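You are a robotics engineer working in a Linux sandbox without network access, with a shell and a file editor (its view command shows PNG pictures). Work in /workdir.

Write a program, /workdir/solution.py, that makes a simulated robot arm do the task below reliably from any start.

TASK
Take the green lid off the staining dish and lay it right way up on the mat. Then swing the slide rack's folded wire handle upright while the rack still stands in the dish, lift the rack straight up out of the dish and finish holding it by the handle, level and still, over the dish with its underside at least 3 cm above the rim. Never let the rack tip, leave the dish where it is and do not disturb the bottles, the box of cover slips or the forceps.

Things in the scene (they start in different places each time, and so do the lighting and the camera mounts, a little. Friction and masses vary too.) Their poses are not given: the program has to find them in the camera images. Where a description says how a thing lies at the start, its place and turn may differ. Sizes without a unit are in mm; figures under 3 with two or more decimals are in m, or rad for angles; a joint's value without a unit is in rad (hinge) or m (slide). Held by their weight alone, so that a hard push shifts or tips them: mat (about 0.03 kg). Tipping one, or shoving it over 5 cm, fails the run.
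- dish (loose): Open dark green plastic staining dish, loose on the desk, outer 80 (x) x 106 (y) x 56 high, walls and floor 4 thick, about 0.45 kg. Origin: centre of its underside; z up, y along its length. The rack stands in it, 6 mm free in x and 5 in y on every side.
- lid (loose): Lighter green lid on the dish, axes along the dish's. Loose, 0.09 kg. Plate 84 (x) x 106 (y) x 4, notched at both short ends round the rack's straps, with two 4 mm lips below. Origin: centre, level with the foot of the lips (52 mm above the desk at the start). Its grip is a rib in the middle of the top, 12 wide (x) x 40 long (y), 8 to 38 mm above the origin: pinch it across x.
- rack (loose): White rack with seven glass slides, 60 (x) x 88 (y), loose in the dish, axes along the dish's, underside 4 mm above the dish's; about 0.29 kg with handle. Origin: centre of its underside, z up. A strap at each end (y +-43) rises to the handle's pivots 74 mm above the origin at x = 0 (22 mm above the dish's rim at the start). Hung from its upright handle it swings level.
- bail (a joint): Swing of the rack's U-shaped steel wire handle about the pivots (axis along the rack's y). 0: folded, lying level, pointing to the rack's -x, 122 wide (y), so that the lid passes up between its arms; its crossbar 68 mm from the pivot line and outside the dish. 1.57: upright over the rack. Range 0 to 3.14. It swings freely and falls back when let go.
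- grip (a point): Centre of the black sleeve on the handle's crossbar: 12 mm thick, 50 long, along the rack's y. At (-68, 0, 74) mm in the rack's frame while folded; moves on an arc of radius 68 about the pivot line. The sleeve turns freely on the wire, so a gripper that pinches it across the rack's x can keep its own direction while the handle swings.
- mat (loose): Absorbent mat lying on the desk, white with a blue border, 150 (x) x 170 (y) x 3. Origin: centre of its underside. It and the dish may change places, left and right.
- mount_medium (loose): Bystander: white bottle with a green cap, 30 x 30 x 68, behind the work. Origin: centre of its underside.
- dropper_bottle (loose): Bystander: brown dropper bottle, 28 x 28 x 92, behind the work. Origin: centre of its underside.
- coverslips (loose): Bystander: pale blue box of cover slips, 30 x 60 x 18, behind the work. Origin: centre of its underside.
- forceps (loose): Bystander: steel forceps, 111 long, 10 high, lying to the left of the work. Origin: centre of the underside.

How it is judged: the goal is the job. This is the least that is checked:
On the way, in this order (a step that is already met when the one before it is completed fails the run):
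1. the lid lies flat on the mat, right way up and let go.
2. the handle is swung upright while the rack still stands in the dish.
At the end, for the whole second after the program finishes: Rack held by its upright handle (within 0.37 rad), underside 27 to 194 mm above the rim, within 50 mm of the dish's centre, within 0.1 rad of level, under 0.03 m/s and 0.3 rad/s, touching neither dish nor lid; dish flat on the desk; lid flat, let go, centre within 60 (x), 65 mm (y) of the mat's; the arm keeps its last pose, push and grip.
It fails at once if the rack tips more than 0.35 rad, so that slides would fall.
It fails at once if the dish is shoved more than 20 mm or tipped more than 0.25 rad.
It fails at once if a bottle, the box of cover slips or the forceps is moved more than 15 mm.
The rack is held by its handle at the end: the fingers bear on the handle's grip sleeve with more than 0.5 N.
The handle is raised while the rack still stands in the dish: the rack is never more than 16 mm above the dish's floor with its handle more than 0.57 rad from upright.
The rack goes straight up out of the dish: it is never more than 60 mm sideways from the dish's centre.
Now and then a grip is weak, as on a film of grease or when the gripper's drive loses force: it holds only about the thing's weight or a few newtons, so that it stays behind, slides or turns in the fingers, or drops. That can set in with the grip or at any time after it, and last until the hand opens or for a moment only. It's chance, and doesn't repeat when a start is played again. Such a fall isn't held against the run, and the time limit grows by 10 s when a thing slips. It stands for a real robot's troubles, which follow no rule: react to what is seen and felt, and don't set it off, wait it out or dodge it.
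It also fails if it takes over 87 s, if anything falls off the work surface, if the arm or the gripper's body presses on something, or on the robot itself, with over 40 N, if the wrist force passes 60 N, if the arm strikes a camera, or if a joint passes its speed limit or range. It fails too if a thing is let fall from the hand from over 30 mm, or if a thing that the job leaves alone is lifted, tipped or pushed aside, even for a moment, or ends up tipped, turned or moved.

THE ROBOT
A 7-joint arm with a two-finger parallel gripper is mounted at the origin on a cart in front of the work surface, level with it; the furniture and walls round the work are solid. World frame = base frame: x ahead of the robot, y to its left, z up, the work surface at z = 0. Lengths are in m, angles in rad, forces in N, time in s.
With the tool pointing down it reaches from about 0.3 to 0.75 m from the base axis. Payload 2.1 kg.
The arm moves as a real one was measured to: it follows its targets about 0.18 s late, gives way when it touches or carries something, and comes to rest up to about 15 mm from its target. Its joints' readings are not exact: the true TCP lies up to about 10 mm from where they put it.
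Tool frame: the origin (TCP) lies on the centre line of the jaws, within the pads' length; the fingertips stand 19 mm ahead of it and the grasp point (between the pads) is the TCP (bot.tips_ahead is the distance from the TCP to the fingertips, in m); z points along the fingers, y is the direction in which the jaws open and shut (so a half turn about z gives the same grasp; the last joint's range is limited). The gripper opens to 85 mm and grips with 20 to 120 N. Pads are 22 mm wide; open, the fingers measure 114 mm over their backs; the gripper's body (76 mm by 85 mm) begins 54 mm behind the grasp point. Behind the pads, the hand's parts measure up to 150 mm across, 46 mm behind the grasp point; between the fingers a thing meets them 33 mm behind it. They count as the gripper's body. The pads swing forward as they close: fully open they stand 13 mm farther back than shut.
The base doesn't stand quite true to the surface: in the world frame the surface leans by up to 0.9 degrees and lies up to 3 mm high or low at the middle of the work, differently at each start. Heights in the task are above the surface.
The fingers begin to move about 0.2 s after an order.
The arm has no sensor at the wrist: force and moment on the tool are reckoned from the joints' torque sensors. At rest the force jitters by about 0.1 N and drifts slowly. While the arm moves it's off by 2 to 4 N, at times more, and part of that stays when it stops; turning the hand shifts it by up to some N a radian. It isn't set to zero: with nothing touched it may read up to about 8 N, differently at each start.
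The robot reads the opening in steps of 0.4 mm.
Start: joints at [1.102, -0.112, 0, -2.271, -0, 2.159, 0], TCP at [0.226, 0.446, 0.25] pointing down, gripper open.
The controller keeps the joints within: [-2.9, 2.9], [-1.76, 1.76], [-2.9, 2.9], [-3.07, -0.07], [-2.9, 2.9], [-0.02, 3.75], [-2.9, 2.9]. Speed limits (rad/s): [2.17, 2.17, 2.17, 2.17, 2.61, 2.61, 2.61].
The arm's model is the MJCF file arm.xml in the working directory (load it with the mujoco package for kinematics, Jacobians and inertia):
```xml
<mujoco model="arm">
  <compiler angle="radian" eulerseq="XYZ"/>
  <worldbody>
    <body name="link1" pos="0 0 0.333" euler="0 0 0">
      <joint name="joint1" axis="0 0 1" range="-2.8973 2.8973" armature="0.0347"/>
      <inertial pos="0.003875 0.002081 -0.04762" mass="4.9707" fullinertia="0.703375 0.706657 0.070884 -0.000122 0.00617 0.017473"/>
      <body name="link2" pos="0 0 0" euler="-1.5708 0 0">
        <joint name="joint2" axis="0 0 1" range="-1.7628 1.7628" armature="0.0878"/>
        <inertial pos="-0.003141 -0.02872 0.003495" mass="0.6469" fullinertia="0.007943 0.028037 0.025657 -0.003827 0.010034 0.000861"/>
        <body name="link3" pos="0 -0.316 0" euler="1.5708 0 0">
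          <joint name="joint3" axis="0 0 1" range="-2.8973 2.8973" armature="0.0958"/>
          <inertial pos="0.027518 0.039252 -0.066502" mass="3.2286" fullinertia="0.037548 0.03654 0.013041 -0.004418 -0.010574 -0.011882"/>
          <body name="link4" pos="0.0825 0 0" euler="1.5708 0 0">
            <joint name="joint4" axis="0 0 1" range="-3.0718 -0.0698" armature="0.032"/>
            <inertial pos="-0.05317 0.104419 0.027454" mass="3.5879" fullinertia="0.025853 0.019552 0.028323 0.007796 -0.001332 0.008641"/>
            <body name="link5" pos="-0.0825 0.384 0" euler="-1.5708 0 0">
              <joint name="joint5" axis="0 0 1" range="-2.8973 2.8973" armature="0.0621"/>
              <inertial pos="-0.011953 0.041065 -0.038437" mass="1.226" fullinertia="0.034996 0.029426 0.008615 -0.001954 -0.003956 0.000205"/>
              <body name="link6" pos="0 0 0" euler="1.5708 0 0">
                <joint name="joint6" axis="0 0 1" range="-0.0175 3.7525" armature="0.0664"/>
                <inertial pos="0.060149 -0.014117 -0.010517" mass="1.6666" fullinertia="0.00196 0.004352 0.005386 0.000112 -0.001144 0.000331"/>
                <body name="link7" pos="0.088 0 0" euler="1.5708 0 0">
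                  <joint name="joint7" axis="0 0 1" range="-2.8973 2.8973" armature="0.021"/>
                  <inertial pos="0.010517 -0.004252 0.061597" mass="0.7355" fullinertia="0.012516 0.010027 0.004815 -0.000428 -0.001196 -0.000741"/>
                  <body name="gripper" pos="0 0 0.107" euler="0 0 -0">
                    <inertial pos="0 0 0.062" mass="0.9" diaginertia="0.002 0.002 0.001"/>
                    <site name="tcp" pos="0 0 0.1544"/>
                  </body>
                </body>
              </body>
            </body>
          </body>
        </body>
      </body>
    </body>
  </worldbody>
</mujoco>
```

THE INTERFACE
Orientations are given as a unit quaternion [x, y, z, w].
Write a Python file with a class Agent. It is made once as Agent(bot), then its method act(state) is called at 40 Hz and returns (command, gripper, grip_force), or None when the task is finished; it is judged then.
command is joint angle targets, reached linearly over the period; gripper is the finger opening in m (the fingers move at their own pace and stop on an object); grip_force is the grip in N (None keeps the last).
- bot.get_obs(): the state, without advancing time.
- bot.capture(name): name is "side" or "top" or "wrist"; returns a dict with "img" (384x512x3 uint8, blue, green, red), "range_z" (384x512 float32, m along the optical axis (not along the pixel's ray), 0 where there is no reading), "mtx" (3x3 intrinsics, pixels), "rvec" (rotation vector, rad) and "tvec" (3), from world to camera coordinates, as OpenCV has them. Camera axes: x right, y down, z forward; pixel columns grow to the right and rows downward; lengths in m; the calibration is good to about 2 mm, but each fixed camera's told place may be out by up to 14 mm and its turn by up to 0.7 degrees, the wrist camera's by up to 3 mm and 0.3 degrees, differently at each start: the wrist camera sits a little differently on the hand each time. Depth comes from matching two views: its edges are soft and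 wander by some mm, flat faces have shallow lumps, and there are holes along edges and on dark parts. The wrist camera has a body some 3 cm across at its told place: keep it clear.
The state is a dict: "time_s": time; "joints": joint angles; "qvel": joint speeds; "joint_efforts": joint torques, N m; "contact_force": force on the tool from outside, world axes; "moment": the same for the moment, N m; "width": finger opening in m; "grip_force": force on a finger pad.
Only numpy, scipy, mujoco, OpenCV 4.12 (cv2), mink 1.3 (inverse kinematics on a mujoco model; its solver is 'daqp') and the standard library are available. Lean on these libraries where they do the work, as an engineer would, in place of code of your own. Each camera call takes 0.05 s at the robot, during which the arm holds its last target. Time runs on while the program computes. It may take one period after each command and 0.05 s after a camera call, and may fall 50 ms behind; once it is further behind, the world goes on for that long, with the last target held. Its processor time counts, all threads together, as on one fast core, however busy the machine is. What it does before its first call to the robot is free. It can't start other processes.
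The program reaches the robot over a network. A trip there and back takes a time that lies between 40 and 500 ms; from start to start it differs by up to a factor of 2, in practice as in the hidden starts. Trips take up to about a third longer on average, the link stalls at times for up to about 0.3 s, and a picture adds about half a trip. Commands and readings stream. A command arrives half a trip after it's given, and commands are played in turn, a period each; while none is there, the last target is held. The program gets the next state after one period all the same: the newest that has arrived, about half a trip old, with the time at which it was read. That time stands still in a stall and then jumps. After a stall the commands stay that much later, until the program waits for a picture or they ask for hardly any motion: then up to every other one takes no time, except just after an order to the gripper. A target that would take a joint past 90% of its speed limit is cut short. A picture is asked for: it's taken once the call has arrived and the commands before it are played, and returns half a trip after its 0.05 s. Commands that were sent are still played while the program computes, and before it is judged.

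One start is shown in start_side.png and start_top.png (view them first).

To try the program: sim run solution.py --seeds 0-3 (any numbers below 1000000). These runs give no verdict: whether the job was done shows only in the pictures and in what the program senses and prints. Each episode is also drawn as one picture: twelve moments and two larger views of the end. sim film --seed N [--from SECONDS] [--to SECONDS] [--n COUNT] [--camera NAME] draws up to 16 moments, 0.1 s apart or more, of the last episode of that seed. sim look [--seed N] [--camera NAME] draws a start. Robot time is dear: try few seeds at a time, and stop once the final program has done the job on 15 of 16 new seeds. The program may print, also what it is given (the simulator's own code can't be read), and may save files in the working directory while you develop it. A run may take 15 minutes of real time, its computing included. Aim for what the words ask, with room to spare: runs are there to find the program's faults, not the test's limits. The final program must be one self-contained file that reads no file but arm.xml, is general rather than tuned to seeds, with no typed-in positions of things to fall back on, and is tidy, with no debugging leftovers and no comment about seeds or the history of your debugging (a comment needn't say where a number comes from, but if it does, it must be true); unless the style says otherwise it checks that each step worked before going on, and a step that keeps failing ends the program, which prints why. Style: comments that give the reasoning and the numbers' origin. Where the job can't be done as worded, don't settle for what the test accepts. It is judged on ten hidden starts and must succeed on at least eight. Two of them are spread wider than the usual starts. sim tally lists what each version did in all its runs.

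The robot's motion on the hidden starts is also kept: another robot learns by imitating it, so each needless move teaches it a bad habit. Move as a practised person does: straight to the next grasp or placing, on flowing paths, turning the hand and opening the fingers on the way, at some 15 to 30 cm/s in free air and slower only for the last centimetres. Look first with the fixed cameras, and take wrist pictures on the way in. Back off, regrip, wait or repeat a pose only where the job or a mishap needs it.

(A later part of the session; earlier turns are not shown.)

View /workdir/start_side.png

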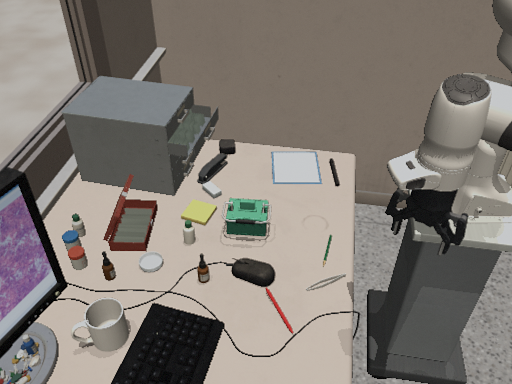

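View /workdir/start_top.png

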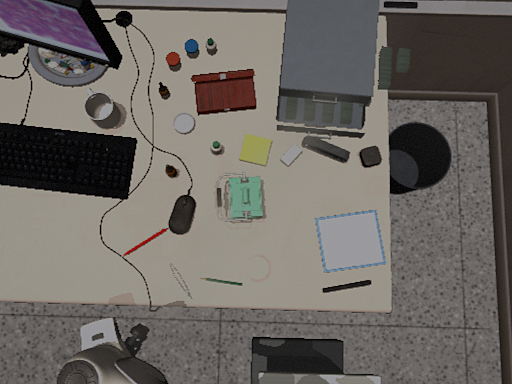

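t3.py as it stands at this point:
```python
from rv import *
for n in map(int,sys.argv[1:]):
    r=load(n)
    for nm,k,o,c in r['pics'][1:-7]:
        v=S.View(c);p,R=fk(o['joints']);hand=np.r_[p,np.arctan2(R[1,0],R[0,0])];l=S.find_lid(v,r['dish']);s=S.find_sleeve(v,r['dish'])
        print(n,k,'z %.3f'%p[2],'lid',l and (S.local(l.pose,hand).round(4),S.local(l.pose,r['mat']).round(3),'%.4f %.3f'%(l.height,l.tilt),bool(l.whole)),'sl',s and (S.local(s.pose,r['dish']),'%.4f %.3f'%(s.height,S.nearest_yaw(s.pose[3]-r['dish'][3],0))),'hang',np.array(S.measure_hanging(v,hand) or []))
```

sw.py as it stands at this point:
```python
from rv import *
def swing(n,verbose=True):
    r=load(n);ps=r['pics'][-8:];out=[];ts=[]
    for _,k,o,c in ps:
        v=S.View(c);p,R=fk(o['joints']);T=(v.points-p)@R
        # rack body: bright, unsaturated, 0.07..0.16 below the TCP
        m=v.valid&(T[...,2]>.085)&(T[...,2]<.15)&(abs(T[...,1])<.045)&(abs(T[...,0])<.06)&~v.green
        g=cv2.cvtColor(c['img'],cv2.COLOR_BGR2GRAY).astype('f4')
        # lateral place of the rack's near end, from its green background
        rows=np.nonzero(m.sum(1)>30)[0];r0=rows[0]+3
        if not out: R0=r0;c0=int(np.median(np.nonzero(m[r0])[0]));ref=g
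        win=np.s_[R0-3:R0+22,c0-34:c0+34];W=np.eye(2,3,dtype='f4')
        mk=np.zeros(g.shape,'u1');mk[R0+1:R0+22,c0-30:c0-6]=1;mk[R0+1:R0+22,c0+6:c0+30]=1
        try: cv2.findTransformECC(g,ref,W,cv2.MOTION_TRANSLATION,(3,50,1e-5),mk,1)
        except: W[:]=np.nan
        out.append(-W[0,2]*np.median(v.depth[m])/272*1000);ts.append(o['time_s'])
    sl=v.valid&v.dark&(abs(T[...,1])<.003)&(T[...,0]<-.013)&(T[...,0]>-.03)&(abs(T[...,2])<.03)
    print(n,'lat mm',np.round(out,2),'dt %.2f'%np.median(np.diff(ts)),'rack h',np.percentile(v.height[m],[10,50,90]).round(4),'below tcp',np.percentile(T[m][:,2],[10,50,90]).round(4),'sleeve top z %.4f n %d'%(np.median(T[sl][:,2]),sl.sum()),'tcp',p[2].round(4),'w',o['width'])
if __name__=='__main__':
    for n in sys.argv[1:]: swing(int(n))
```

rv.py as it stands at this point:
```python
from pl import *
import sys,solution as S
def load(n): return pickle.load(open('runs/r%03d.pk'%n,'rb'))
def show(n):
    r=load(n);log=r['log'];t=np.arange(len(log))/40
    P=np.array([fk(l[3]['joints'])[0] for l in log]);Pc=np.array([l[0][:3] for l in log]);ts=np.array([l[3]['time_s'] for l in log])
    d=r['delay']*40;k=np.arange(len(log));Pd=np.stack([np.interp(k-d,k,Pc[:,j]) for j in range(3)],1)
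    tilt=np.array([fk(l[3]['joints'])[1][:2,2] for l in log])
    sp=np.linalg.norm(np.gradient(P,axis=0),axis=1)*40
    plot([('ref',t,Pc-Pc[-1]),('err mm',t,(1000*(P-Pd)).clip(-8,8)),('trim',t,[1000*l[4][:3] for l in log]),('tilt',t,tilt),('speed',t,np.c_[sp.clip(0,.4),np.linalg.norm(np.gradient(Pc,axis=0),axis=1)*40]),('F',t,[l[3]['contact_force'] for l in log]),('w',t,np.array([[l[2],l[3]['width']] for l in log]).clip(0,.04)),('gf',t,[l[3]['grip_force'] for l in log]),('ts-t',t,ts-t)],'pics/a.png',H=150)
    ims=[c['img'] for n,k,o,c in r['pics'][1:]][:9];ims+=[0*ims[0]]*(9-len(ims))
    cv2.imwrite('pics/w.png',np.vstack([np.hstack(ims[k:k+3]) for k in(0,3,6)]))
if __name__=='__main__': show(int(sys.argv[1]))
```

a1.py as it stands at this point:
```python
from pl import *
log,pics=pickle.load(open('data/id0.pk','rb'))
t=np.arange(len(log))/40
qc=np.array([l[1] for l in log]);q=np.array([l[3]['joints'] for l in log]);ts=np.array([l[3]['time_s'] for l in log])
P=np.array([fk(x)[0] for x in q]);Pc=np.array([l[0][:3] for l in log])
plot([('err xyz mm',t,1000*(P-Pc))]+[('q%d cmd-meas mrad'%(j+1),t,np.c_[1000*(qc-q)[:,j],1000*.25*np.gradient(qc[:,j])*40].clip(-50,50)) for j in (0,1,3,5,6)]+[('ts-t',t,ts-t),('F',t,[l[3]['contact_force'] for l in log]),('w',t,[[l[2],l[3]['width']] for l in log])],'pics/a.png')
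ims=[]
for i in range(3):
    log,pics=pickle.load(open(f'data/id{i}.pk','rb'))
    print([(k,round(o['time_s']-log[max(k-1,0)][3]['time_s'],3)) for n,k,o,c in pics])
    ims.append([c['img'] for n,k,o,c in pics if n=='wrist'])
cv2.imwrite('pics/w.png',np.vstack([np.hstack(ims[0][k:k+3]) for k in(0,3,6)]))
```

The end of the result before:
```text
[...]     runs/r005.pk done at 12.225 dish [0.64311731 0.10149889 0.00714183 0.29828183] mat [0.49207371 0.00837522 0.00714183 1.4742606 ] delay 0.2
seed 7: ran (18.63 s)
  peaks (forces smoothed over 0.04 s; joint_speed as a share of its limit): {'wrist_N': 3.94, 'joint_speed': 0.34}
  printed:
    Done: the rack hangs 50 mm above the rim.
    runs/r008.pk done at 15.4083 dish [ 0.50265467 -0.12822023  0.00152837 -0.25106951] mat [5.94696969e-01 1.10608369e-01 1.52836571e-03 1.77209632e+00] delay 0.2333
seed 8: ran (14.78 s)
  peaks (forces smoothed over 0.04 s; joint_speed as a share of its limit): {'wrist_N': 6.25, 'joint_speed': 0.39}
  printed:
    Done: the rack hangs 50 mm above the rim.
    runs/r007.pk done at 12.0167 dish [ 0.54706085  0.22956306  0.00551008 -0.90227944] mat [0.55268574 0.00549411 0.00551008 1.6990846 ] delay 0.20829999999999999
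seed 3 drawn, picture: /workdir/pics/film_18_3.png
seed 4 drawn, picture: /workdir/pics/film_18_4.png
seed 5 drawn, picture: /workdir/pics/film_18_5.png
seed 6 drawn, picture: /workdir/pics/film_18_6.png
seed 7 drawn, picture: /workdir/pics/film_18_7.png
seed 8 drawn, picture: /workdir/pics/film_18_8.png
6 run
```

```bash
cd /workdir; python t3.py 3 4 5 6 7 8 | sed 's/array//g'; python sw.py 3 4 5 6 7 8; python rv.py 8; sim tally
```

View /workdir/pics/w.png

View /workdir/pics/film_18_6.png

```text
3 101 z 0.160 lid (([-0.0054,  0.0045]), ([-0.229, -0.014]), '0.0597 0.001', True) sl (([-0.0042,  0.0696]), '0.0773 0.061') hang []
3 247 z 0.038 lid (([-0.0003,  0.0004]), ([ 0.002, -0.001]), '0.0110 0.004', True) sl None hang []
3 298 z 0.143 lid (([0.0376, 0.1547]), ([-0.002, -0.002]), '0.0109 0.001', True) sl (([0.0038, 0.0703]), '0.0777 0.021') hang []
3 449 z 0.256 lid (([0.0462, 0.2159]), ([-0.005, -0.004]), '0.0109 0.003', True) sl None hang [0.0029 0.0529]
4 79 z 0.159 lid (([-0.0252, -0.0179]), ([0.167, 0.003]), '0.0602 0.002', True) sl (([ 0.0013, -0.0681]), '0.0780 -0.004') hang []
4 221 z 0.041 lid (([0.0018, 0.0007]), ([0.001, 0.   ]), '0.0110 0.002', True) sl None hang []
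4 279 z 0.145 lid (([-0.1447,  0.1313]), ([0.021, 0.002]), '0.0109 0.011', False) sl (([-0.0006, -0.0672]), '0.0782 -0.016') hang []
4 429 z 0.259 lid (([-0.1501,  0.0606]), ([ 0.004, -0.006]), '0.0110 0.003', False) sl None hang [0.0031 0.052 ]
5 95 z 0.159 lid (([-0.0041, -0.0031]), ([ 0.107, -0.142]), '0.0603 0.001', True) sl (([ 0.0031, -0.0691]), '0.0783 -0.000') hang []
5 236 z 0.044 lid (([-0.0004,  0.0012]), ([ 0.   , -0.001]), '0.0110 0.003', True) sl None hang []
5 290 z 0.147 lid None sl (([ 0.0015, -0.0696]), '0.0785 -0.003') hang []
5 441 z 0.262 lid (([-0.1662, -0.0465]), ([-0.001, -0.007]), '0.0112 0.010', False) sl None hang [0.0031 0.0528]
6 109 z 0.160 lid (([-0.0043,  0.0081]), ([-0.242, -0.11 ]), '0.0601 0.002', True) sl (([0.0019, 0.0673]), '0.0780 0.025') hang []
6 266 z 0.210 lid (([-0.0163,  0.0006]), ([-0.242, -0.112]), '0.0600 0.001', True) sl (([0.0029, 0.0665]), '0.0781 0.018') hang []
6 423 z 0.035 lid (([-0.0017,  0.0021]), ([ 0.005, -0.001]), '0.0111 0.005', True) sl None hang []
6 488 z 0.138 lid None sl (([0.0021, 0.0666]), '0.0782 -0.002') hang []
6 638 z 0.254 lid None sl None hang [0.0029 0.0543]
7 77 z 0.159 lid (([-0.0136,  0.0132]), ([ 0.223, -0.023]), '0.0600 0.002', True) sl (([ 0.0022, -0.0675]), '0.0777 -0.004') hang []
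7 223 z 0.042 lid (([-0.0002, -0.0012]), ([-0.002, -0.001]), '0.0109 0.001', True) sl None hang []
7 277 z 0.146 lid None sl (([ 0.002 , -0.0676]), '0.0780 -0.001') hang []
7 427 z 0.259 lid None sl None hang [0.0044 0.0504]
8 108 z 0.160 lid (([-0.0089, -0.0102]), ([-0.216,  0.137]), '0.0601 0.003', True) sl (([ 0.0029, -0.0682]), '0.0783 0.003') hang []
8 258 z 0.038 lid (([ 0.0008, -0.0001]), ([ 0.001, -0.003]), '0.0110 0.003', True) sl None hang []
8 331 z 0.142 lid None sl None hang []
8 379 z 0.222 lid (([0.0189, 0.2481]), ([-0.006, -0.001]), '0.0110 0.003', True) sl (([ 0.003, -0.069]), '0.0778 -0.011') hang []
8 550 z 0.255 lid (([0.0309, 0.2491]), ([-0.006, -0.002]), '0.0110 0.003', True) sl None hang [0.0055 0.0504]
3 lat mm [ 0.    0.01  0.01  0.01 -0.    0.    0.    0.01] dt 0.22 rack h [0.1128 0.12   0.1318] below tcp [0.1216 0.1333 0.1406] sleeve top z -0.0029 n 352 tcp 0.2564 w 0.01008
4 lat mm [-0.   -0.    0.02  0.03  0.03  0.05  0.04  0.05] dt 0.18 rack h [0.112  0.1202 0.132 ] below tcp [0.1212 0.1332 0.1415] sleeve top z -0.0028 n 325 tcp 0.2587 w 0.010440000000000001
5 lat mm [-0.    0.01 -0.01 -0.01 -0.02 -0.   -0.02 -0.  ] dt 0.21 rack h [0.1126 0.1206 0.1322] below tcp [0.1227 0.1343 0.1423] sleeve top z -0.0026 n 287 tcp 0.2616 w 0.01008
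6 lat mm [-0.   -0.01  0.01  0.01  0.01 -0.01  0.   -0.  ] dt 0.19 rack h [0.1143 0.1218 0.1339] below tcp [0.1218 0.1337 0.1411] sleeve top z -0.0029 n 282 tcp 0.2543 w 0.01008
7 lat mm [-0.    0.02  0.03  0.02  0.03  0.03  0.01  0.  ] dt 0.20 rack h [0.1114 0.1203 0.1311] below tcp [0.1218 0.1326 0.1413] sleeve top z -0.0019 n 366 tcp 0.2589 w 0.01008
8 lat mm [ 0.   -0.04 -0.02  0.    0.   -0.02 -0.04 -0.  ] dt 0.27 rack h [0.1104 0.1193 0.1294] below tcp [0.1243 0.1342 0.1431] sleeve top z -0.0006 n 338 tcp 0.2554 w 0.01008
version 1, grab.py: 6 runs, on seeds 0-5; peak wrist force 0 N, highest fall 0 mm, largest shift of a thing to be left alone 0 mm
version 2, sysid.py: 3 runs, on seeds 0-2; peak wrist force 1 N, highest fall 0 mm, largest shift of a thing to be left alone 0 mm
version 3, dev.py: 3 runs, on seeds 0-2; peak wrist force 15 N, highest fall 0 mm, largest shift of a thing to be left alone 4 mm
version 4, dev.py: 6 runs, on seeds 3-8; peak wrist force 8 N, highest fall 0 mm, largest shift of a thing to be left alone 1 mm
The program as it stands hasn't run.
```

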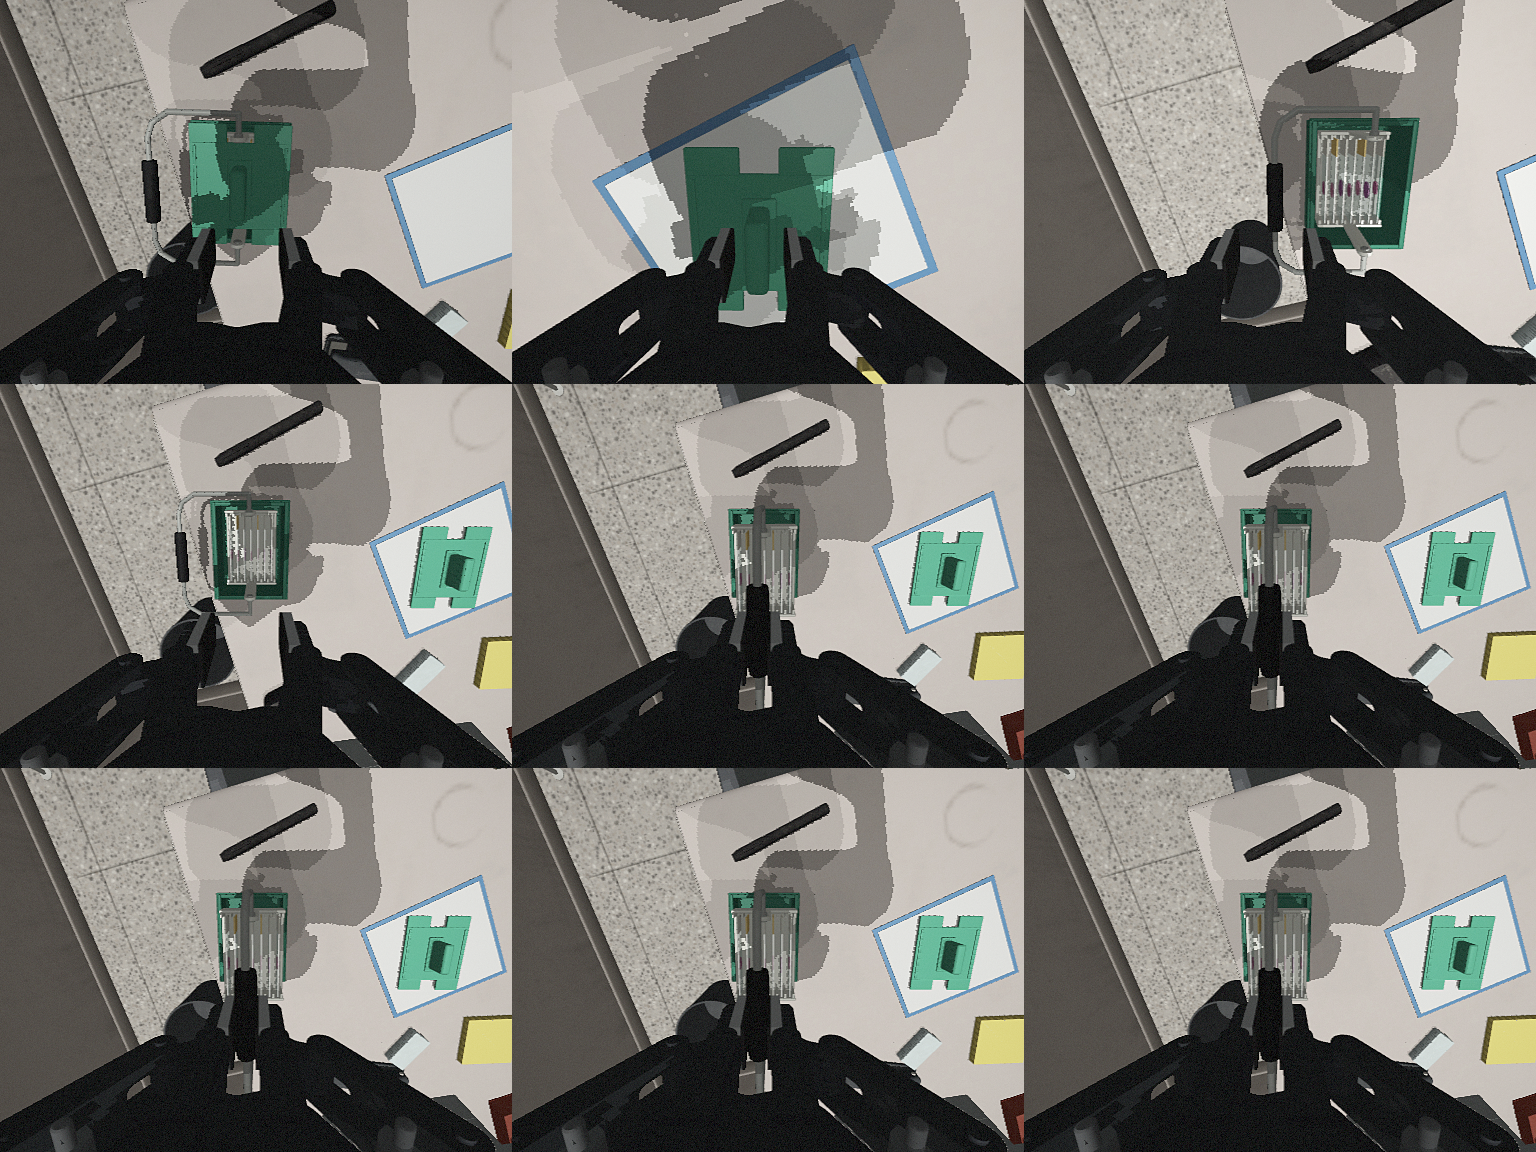

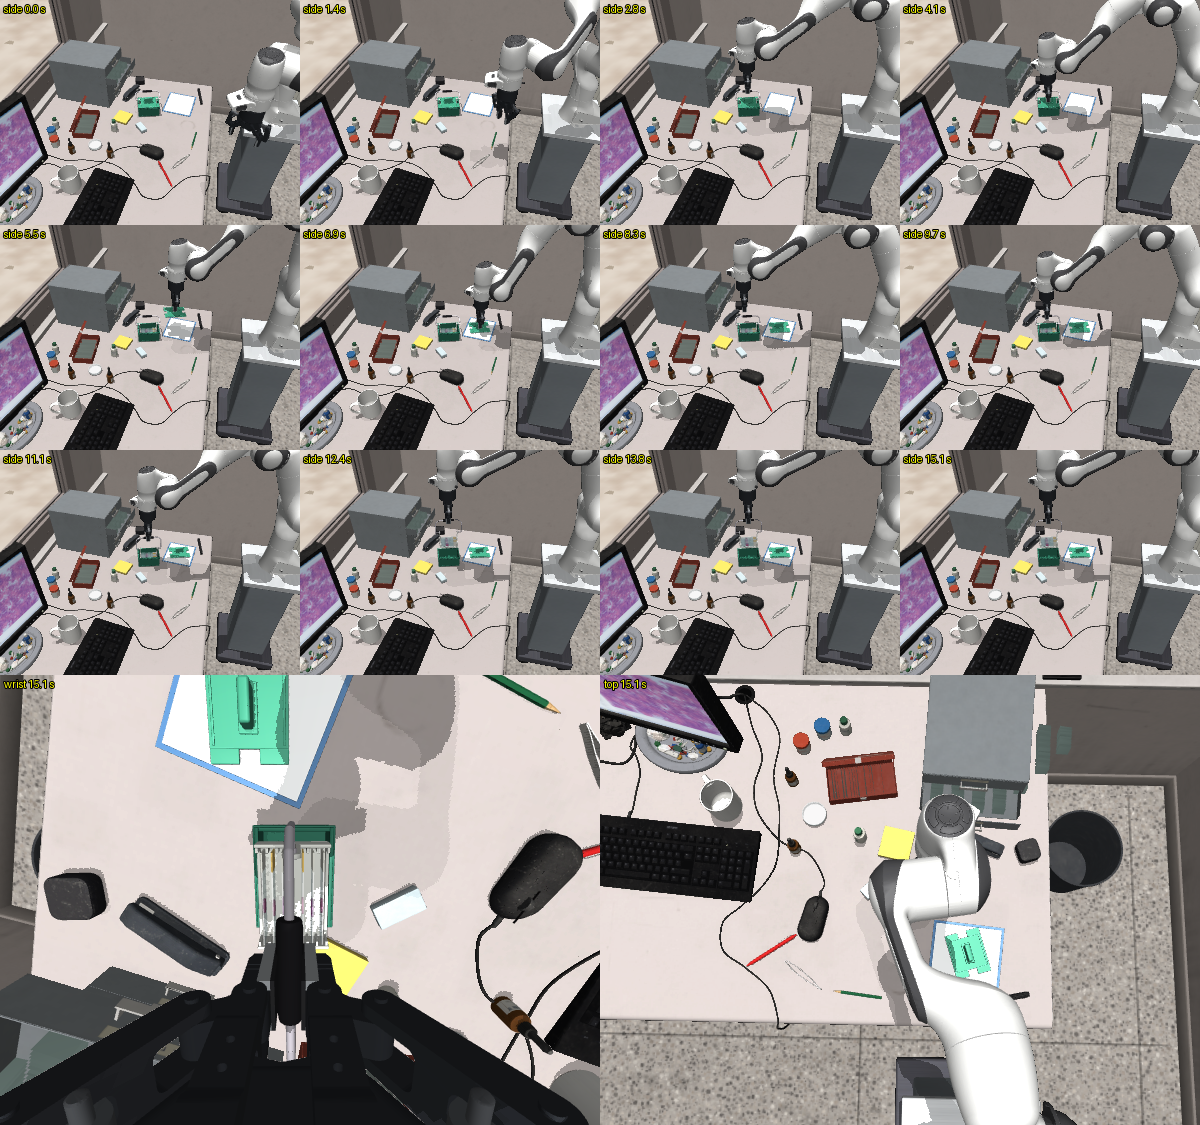

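```bash
cd /workdir; cat > t4.py <<'E'
from rv import *
r=load(8);c=[c for n,k,o,c in r['pics'] if k==331][0];v=S.View(c)
h=cv2.applyColorMap(np.clip(v.height/.1*255,0,255).astype('u1'),cv2.COLORMAP_JET)*v.valid[...,None]
cv2.imwrite('pics/w.png',cv2.resize(np.hstack([c['img'][90:290,180:400],h[90:290,180:400],cv2.cvtColor(v.dark[90:290,180:400].astype('u1')*255,8)]),None,fx=2.5,fy=2.5,interpolation=0))
for n in range(9):
    r=load(n);out=[]
    for nm,k,o,c in r['pics'][1:-7]:
        v=S.View(c);m=v.green&v.valid&(abs(v.height-.056)<.003);m[m]=(abs(S.local(v.points[m],r['dish']))<.07).all(1)
        if m.sum()>200:
            ce,ha,ya=S.rectangle(v.cast(m,v.desk,.056));out.append((k,(S.local(ce,r['dish'])*1000).round(1),(ha*1000).round(0)))
    print(n,str(out).replace('array',''))
# cabinet
for n in (1,5):
  r=load(n);P=[]
  for nm,k,o,c in r['pics'][1:-7]:
    v=S.View(c);m=v.valid&(v.depth>.17)&(v.height>.05)&(v.points[...,0]>.70)&(abs(v.points[...,1]-.03)<.2);P.append(np.c_[v.points[m][:,:2],v.height[m]])
  P=np.vstack(P);v=S.View(r['pics'][0][3]);m=v.valid&(v.height>.05)&(v.points[...,0]>.69)&(abs(v.points[...,1]-.03)<.2);T=np.c_[v.points[m][:,:2],v.height[m]]
  print('dish',r['dish'],S.survey(v)[0])
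  for nm,Q in(('wrist',P),('top',T)):
    for z in np.arange(.05,.26,.02):
        q=Q[(Q[:,2]>z)&(Q[:,2]<z+.02)]
        if len(q)>8: print(nm,'z %.2f'%z,len(q),'xmin',np.percentile(q[:,0],[1,10]),'y',np.percentile(q[:,1],[1,99]))
E
python t4.py
```

View /workdir/pics/w.png

```text
0 [(93, ([ 0.8, -0.8]), ([54., 42.])), (246, ([21.4, 46.8]), ([35.,  8.])), (304, ([-1., -2.]), ([53., 41.])), (488, ([ 1.4, -1.9]), ([54., 41.]))]
1 [(86, ([1.3, 0. ]), ([54., 42.])), (242, ([ 0.8, -3.3]), ([54., 42.])), (459, ([ 1.7, -1.4]), ([54., 41.])), (644, ([-1.5, -7.3]), ([52., 40.]))]
2 [(102, ([ 1.9, -0.8]), ([55., 42.])), (266, ([ 2.7, -3.4]), ([54., 42.])), (485, ([1.6, 0.5]), ([53., 41.]))]
3 [(101, ([ 0.7, -0.2]), ([54., 42.])), (298, ([1.3, 2.4]), ([53., 40.])), (449, ([ 2.4, -1.6]), ([53., 40.]))]
4 [(79, ([ 0.6, -0.8]), ([54., 42.])), (279, ([-1.5, -0.7]), ([53., 41.])), (429, ([-1.8, -1.2]), ([53., 41.]))]
5 [(95, ([ 1.6, -0.2]), ([55., 42.])), (290, ([-0.8, -2. ]), ([54., 41.])), (441, ([ 1.8, -2.3]), ([54., 41.]))]
6 [(109, ([ 1.2, -0.1]), ([54., 42.])), (266, ([1.8, 1.3]), ([54., 42.])), (488, ([0.1, 2.1]), ([54., 41.]))]
7 [(77, ([ 1.2, -0.1]), ([54., 42.])), (277, ([-0.7, -1.7]), ([53., 41.]))]
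8 [(108, ([ 1.1, -0.1]), ([54., 42.])), (331, ([-1.1, -2.3]), ([54., 40.])), (379, ([ 2.2, -1. ]), ([53., 40.])), (550, ([ 2.3, -1.5]), ([53., 40.]))]
dish [0.5968 0.1449 0.0079 1.1715] [0.5924 0.1453 0.     1.1681]
wrist z 0.05 1773 xmin [0.8278 0.8393] y [-0.0189  0.2272]
wrist z 0.07 693 xmin [0.8123 0.8254] y [-0.0037  0.2289]
wrist z 0.09 363 xmin [0.7936 0.8113] y [-0.0014  0.2292]
wrist z 0.11 359 xmin [0.7815 0.7965] y [0.0198 0.2222]
wrist z 0.13 230 xmin [0.714  0.7674] y [0.0094 0.2158]
wrist z 0.15 3205 xmin [0.7513 0.7539] y [0.0209 0.1327]
wrist z 0.17 2863 xmin [0.7516 0.7663] y [0.0328 0.1312]
wrist z 0.19 501 xmin [0.766  0.7673] y [0.0785 0.1313]
top z 0.05 94 xmin [0.7673 0.7692] y [-0.1527  0.2273]
top z 0.07 70 xmin [0.7686 0.7882] y [-0.1672  0.2276]
top z 0.09 82 xmin [0.7674 0.7942] y [-0.1418  0.2287]
top z 0.11 76 xmin [0.7653 0.7749] y [-0.1453  0.1485]
top z 0.13 271 xmin [0.7617 0.7662] y [-0.1572  0.1218]
top z 0.15 1161 xmin [0.7619 0.7874] y [-0.1489  0.114 ]
top z 0.17 1007 xmin [0.7894 0.7987] y [-0.1522  0.1127]
top z 0.19 318 xmin [0.8154 0.8228] y [-0.1172  0.1219]
top z 0.21 445 xmin [0.8255 0.8289] y [-0.1186  0.1188]
top z 0.23 4858 xmin [0.8278 0.8453] y [-0.1041  0.1133]
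top z 0.25 3723 xmin [0.8376 0.8627] y [-0.0947  0.1045]
dish [0.6431 0.1015 0.0071 0.2983] [0.6309 0.1011 0.     0.3019]
wrist z 0.05 1387 xmin [0.7009 0.7143] y [-0.0885  0.1689]
wrist z 0.07 1199 xmin [0.7005 0.7057] y [-0.075  0.121]
wrist z 0.09 231 xmin [0.7003 0.7113] y [-0.0991  0.2156]
wrist z 0.11 129 xmin [0.7012 0.7142] y [-0.1148  0.2174]
wrist z 0.13 123 xmin [0.7062 0.7549] y [-0.1097  0.2099]
wrist z 0.15 2757 xmin [0.7523 0.761 ] y [-0.0891  0.1262]
wrist z 0.17 3242 xmin [0.7517 0.7609] y [-0.086   0.0443]
wrist z 0.19 767 xmin [0.7209 0.7607] y [-0.0702  0.1126]
wrist z 0.21 43 xmin [0.702  0.7219] y [-0.0449  0.1232]
top z 0.05 42 xmin [0.7622 0.7634] y [-0.1543  0.2269]
top z 0.07 53 xmin [0.7602 0.7618] y [-0.1491  0.2284]
top z 0.09 144 xmin [0.7641 0.7844] y [-0.1539  0.2287]
top z 0.11 156 xmin [0.7583 0.7611] y [-0.1594  0.1296]
top z 0.13 458 xmin [0.7534 0.7572] y [-0.1545  0.1231]
top z 0.15 1155 xmin [0.754 0.781] y [-0.1461  0.1191]
top z 0.17 906 xmin [0.7864 0.7939] y [-0.1415  0.1091]
top z 0.19 307 xmin [0.8181 0.8209] y [-0.111  0.124]
top z 0.21 439 xmin [0.8208 0.8258] y [-0.1067  0.1252]
top z 0.23 7619 xmin [0.8275 0.8462] y [-0.0938  0.1152]
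top z 0.25 234 xmin [0.8285 0.8456] y [-0.085   0.1087]
```

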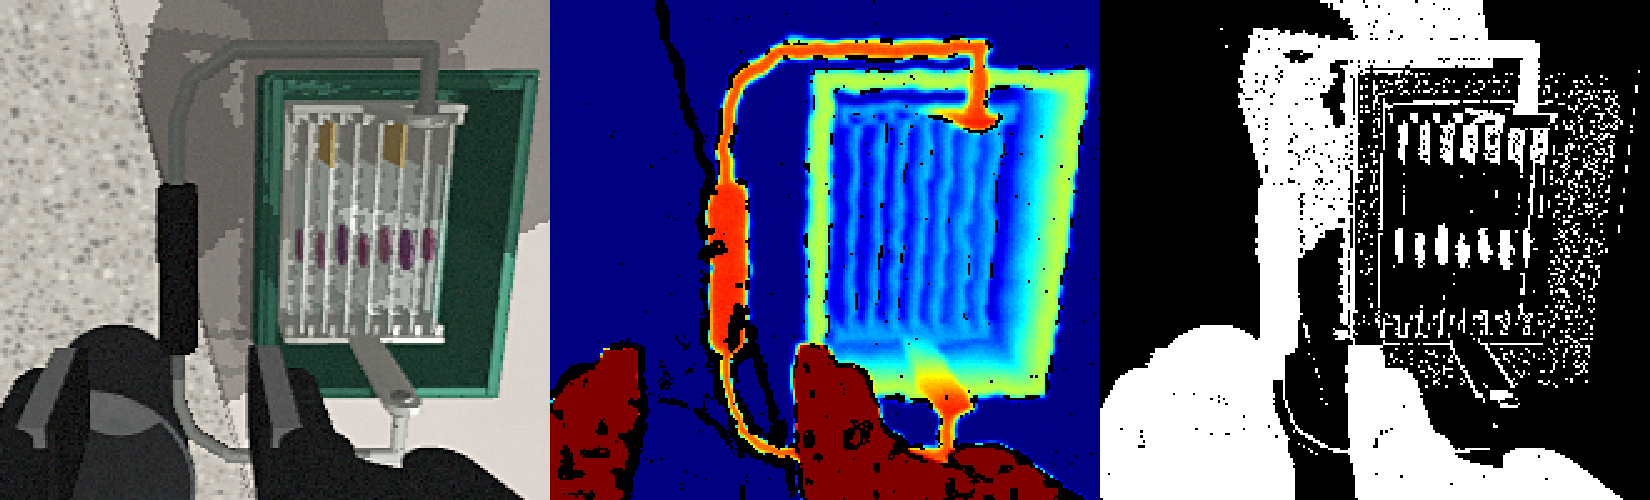

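```bash
cd /workdir; mkdir -p looks; time (for s in $(seq 100 171); do sim look --seed $s --camera top >/dev/null; mv pics/look_$s.png looks/; done); python - <<'E'
import cv2,numpy as np
ims=[]
for s in range(100,172):
    im=cv2.imread(f'looks/look_{s}.png')[100:280,190:410].copy();cv2.putText(im,str(s),(2,175),0,.5,(0,0,255),1);ims.append(im)
cv2.imwrite('pics/a.png',np.vstack([np.hstack(ims[k:k+9]) for k in range(0,72,9)]))
E
```

View /workdir/pics/a.png

```bash
cd /workdir; cat > t5.py <<'E'
from rv import *
for n in range(9):
    r=load(n);out=[]
    for nm,k,o,c in r['pics'][1:-7]:
        v=S.View(c);p,R=fk(o['joints']);m=v.green&v.valid&(abs(v.height-.056)<.002);m[m]=(abs(S.local(v.points[m],r['dish']))<.07).all(1)
        if k<120: print(n,'normal',(v.desk.normal[:2]*1000).round(1),end=' ');l=S.find_lid(v);p0=l.pose[:2];z0=p[2];continue
        l=S.find_lid(v,r['dish'])
        if l and l.whole and l.height<.02: out.append((round(p[2],3),(l.pose[:2]*1000).round(1)))
        elif l and l.whole: print('relook',((l.pose[:2]-p0)/(p[2]-z0)*1000).round(0),end=' ')
    print(str(out).replace('array','').replace('np.float64',''))
E
python t5.py
```

```text
mv: cannot stat 'pics/look_100.png': No such file or directory
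mv: cannot stat 'pics/look_101.png': No such file or directory
mv: cannot stat 'pics/look_102.png': No such file or directory
mv: cannot stat 'pics/look_103.png': No such file or directory
mv: cannot stat 'pics/look_104.png': No such file or directory
mv: cannot stat 'pics/look_105.png': No such file or directory
mv: cannot stat 'pics/look_106.png': No such file or directory
mv: cannot stat 'pics/look_107.png': No such file or directory
mv: cannot stat 'pics/look_108.png': No such file or directory
mv: cannot stat 'pics/look_109.png': No such file or directory
mv: cannot stat 'pics/look_110.png': No such file or directory
mv: cannot stat 'pics/look_111.png': No such file or directory
mv: cannot stat 'pics/look_112.png': No such file or directory
mv: cannot stat 'pics/look_113.png': No such file or directory
mv: cannot stat 'pics/look_114.png': No such file or directory
mv: cannot stat 'pics/look_115.png': No such file or directory
mv: cannot stat 'pics/look_116.png': No such file or directory
mv: cannot stat 'pics/look_117.png': No such file or directory
mv: cannot stat 'pics/look_118.png': No such file or directory
mv: cannot stat 'pics/look_119.png': No such file or directory
mv: cannot stat 'pics/look_120.png': No such file or directory
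mv: cannot stat 'pics/look_121.png': No such file or directory
mv: cannot stat 'pics/look_122.png': No such file or directory
mv: cannot stat 'pics/look_123.png': No such file or directory
mv: cannot stat 'pics/look_124.png': No such file or directory
mv: cannot stat 'pics/look_125.png': No such file or directory
mv: cannot stat 'pics/look_126.png': No such file or directory
mv: cannot stat 'pics/look_127.png': No such file or directory
mv: cannot stat 'pics/look_128.png': No such file or directory
mv: cannot stat 'pics/look_129.png': No such file or directory
mv: cannot stat 'pics/look_130.png': No such file or directory
mv: cannot stat 'pics/look_131.png': No such file or directory
mv: cannot stat 'pics/look_132.png': No such file or directory
mv: cannot stat 'pics/look_133.png': No such file or directory
mv: cannot stat 'pics/look_134.png': No such file or directory
mv: cannot stat 'pics/look_135.png': No such file or directory
mv: cannot stat 'pics/look_136.png': No such file or directory
mv: cannot stat 'pics/look_137.png': No such file or directory
mv: cannot stat 'pics/look_138.png': No such file or directory
mv: cannot stat 'pics/look_139.png': No such file or directory
mv: cannot stat 'pics/look_140.png': No such file or directory
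mv: cannot stat 'pics/look_141.png': No such file or directory
mv: cannot stat 'pics/look_142.png': No such file or directory
mv: cannot stat 'pics/look_143.png': No such file or directory
mv: cannot stat 'pics/look_144.png': No such file or directory
mv: cannot stat 'pics/look_145.png': No such file or directory
mv: cannot stat 'pics/look_146.png': No such file or directory
mv: cannot stat 'pics/look_147.png': No such file or directory
mv: cannot stat 'pics/look_148.png': No such file or directory
mv: cannot stat 'pics/look_149.png': No such file or directory
mv: cannot stat 'pics/look_150.png': No such file or directory
mv: cannot stat 'pics/look_151.png': No such file or directory
mv: cannot stat 'pics/look_152.png': No such file or directory
mv: cannot stat 'pics/look_153.png': No such file or directory
mv: cannot stat 'pics/look_154.png': No such file or directory
mv: cannot stat 'pics/look_155.png': No such file or directory
mv: cannot stat 'pics/look_156.png': No such file or directory
mv: cannot stat 'pics/look_157.png': No such file or directory
mv: cannot stat 'pics/look_158.png': No such file or directory
mv: cannot stat 'pics/look_159.png': No such file or directory
mv: cannot stat 'pics/look_160.png': No such file or directory
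mv: cannot stat 'pics/look_161.png': No such file or directory
mv: cannot stat 'pics/look_162.png': No such file or directory
mv: cannot stat 'pics/look_163.png': No such file or directory
mv: cannot stat 'pics/look_164.png': No such file or directory
mv: cannot stat 'pics/look_165.png': No such file or directory
mv: cannot stat 'pics/look_166.png': No such file or directory
mv: cannot stat 'pics/look_167.png': No such file or directory
mv: cannot stat 'pics/look_168.png': No such file or directory
mv: cannot stat 'pics/look_169.png': No such file or directory
mv: cannot stat 'pics/look_170.png': No such file or directory
mv: cannot stat 'pics/look_171.png': No such file or directory

real	2m16.101s
user	0m1.481s
sys	0m0.355s
[ WARN:0@0.006] global loadsave.cpp:275 findDecoder imread_('looks/look_100.png'): can't open/read file: check file path/integrity
Traceback (most recent call last):
  File "<stdin>", line 4, in <module>
TypeError: 'NoneType' object is not subscriptable
```

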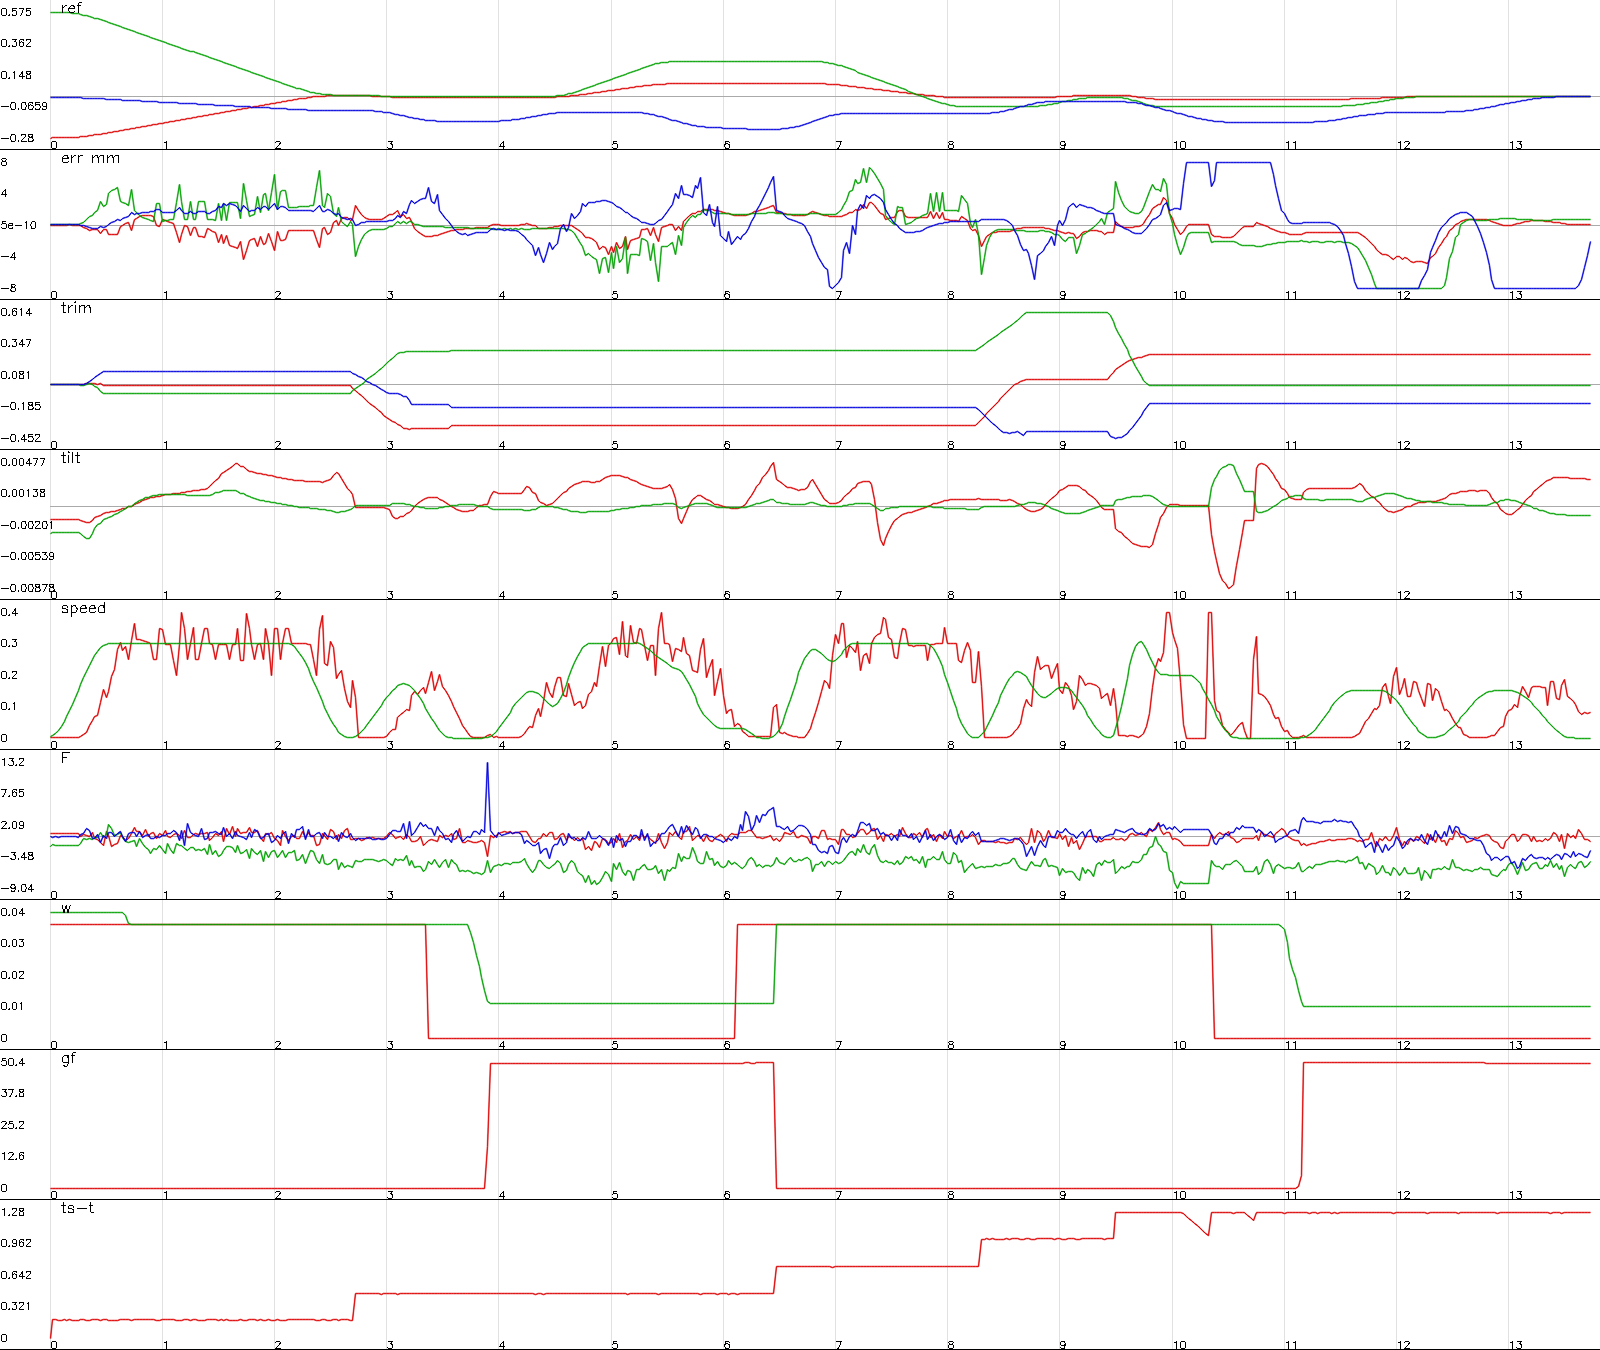

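```text
0 normal [-23.1  -6.9] [((0.04), ([599.3, 221.8])), ((0.142), ([599.9, 217.1])), ((0.255), ([603.1, 217.9]))]
1 normal [-25.8  -3.6] relook [ 66. -20.] [((0.042), ([552.9, -44.8]))]
2 normal [-5.7  8.3] relook [ 38. -74.] [((0.041), ([532.1, 179.1])), ((0.145), ([532.3, 172.7])), ((0.26), ([533.7, 170. ]))]
3 normal [-37.3   5.8] [((0.038), ([602.9, 214.8])), ((0.143), ([603.4, 210.6])), ((0.256), ([605.1, 207. ]))]
4 normal [-13.4   3. ] [((0.041), ([542.7,  10.3]))]
5 normal [-12.7   5.7] [((0.044), ([492.9,   8.6]))]
6 normal [-18.8  -1.2] relook [ 29. -19.] [((0.035), ([532.4, 175.4]))]
7 normal [-20.1   1.5] [((0.042), ([553.4,   3.9]))]
8 normal [-30.9  -2.8] [((0.038), ([597.2, 111.7])), ((0.222), ([596.5, 105.2])), ((0.255), ([597.4, 104.9]))]
```

```bash
cd /workdir; ls pics | grep look | head -3; mv pics/look_* looks/; python - <<'E'
import cv2,numpy as np,glob
ims=[]
for s in range(100,172):
    im=cv2.imread(glob.glob(f'looks/look*{s}*')[0])[100:280,190:410].copy();cv2.putText(im,str(s),(2,175),0,.5,(0,0,255),1);ims.append(im)
cv2.imwrite('pics/m.png',np.vstack([np.hstack(ims[k:k+9]) for k in range(0,72,9)]))
E
```

View /workdir/pics/m.png

```text
look_1.png
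look_10.png
look_11.png
Traceback (most recent call last):
  File "<stdin>", line 4, in <module>
IndexError: list index out of range
```

```text
The path /workdir/pics/m.png does not exist. Please provide a valid path.
```

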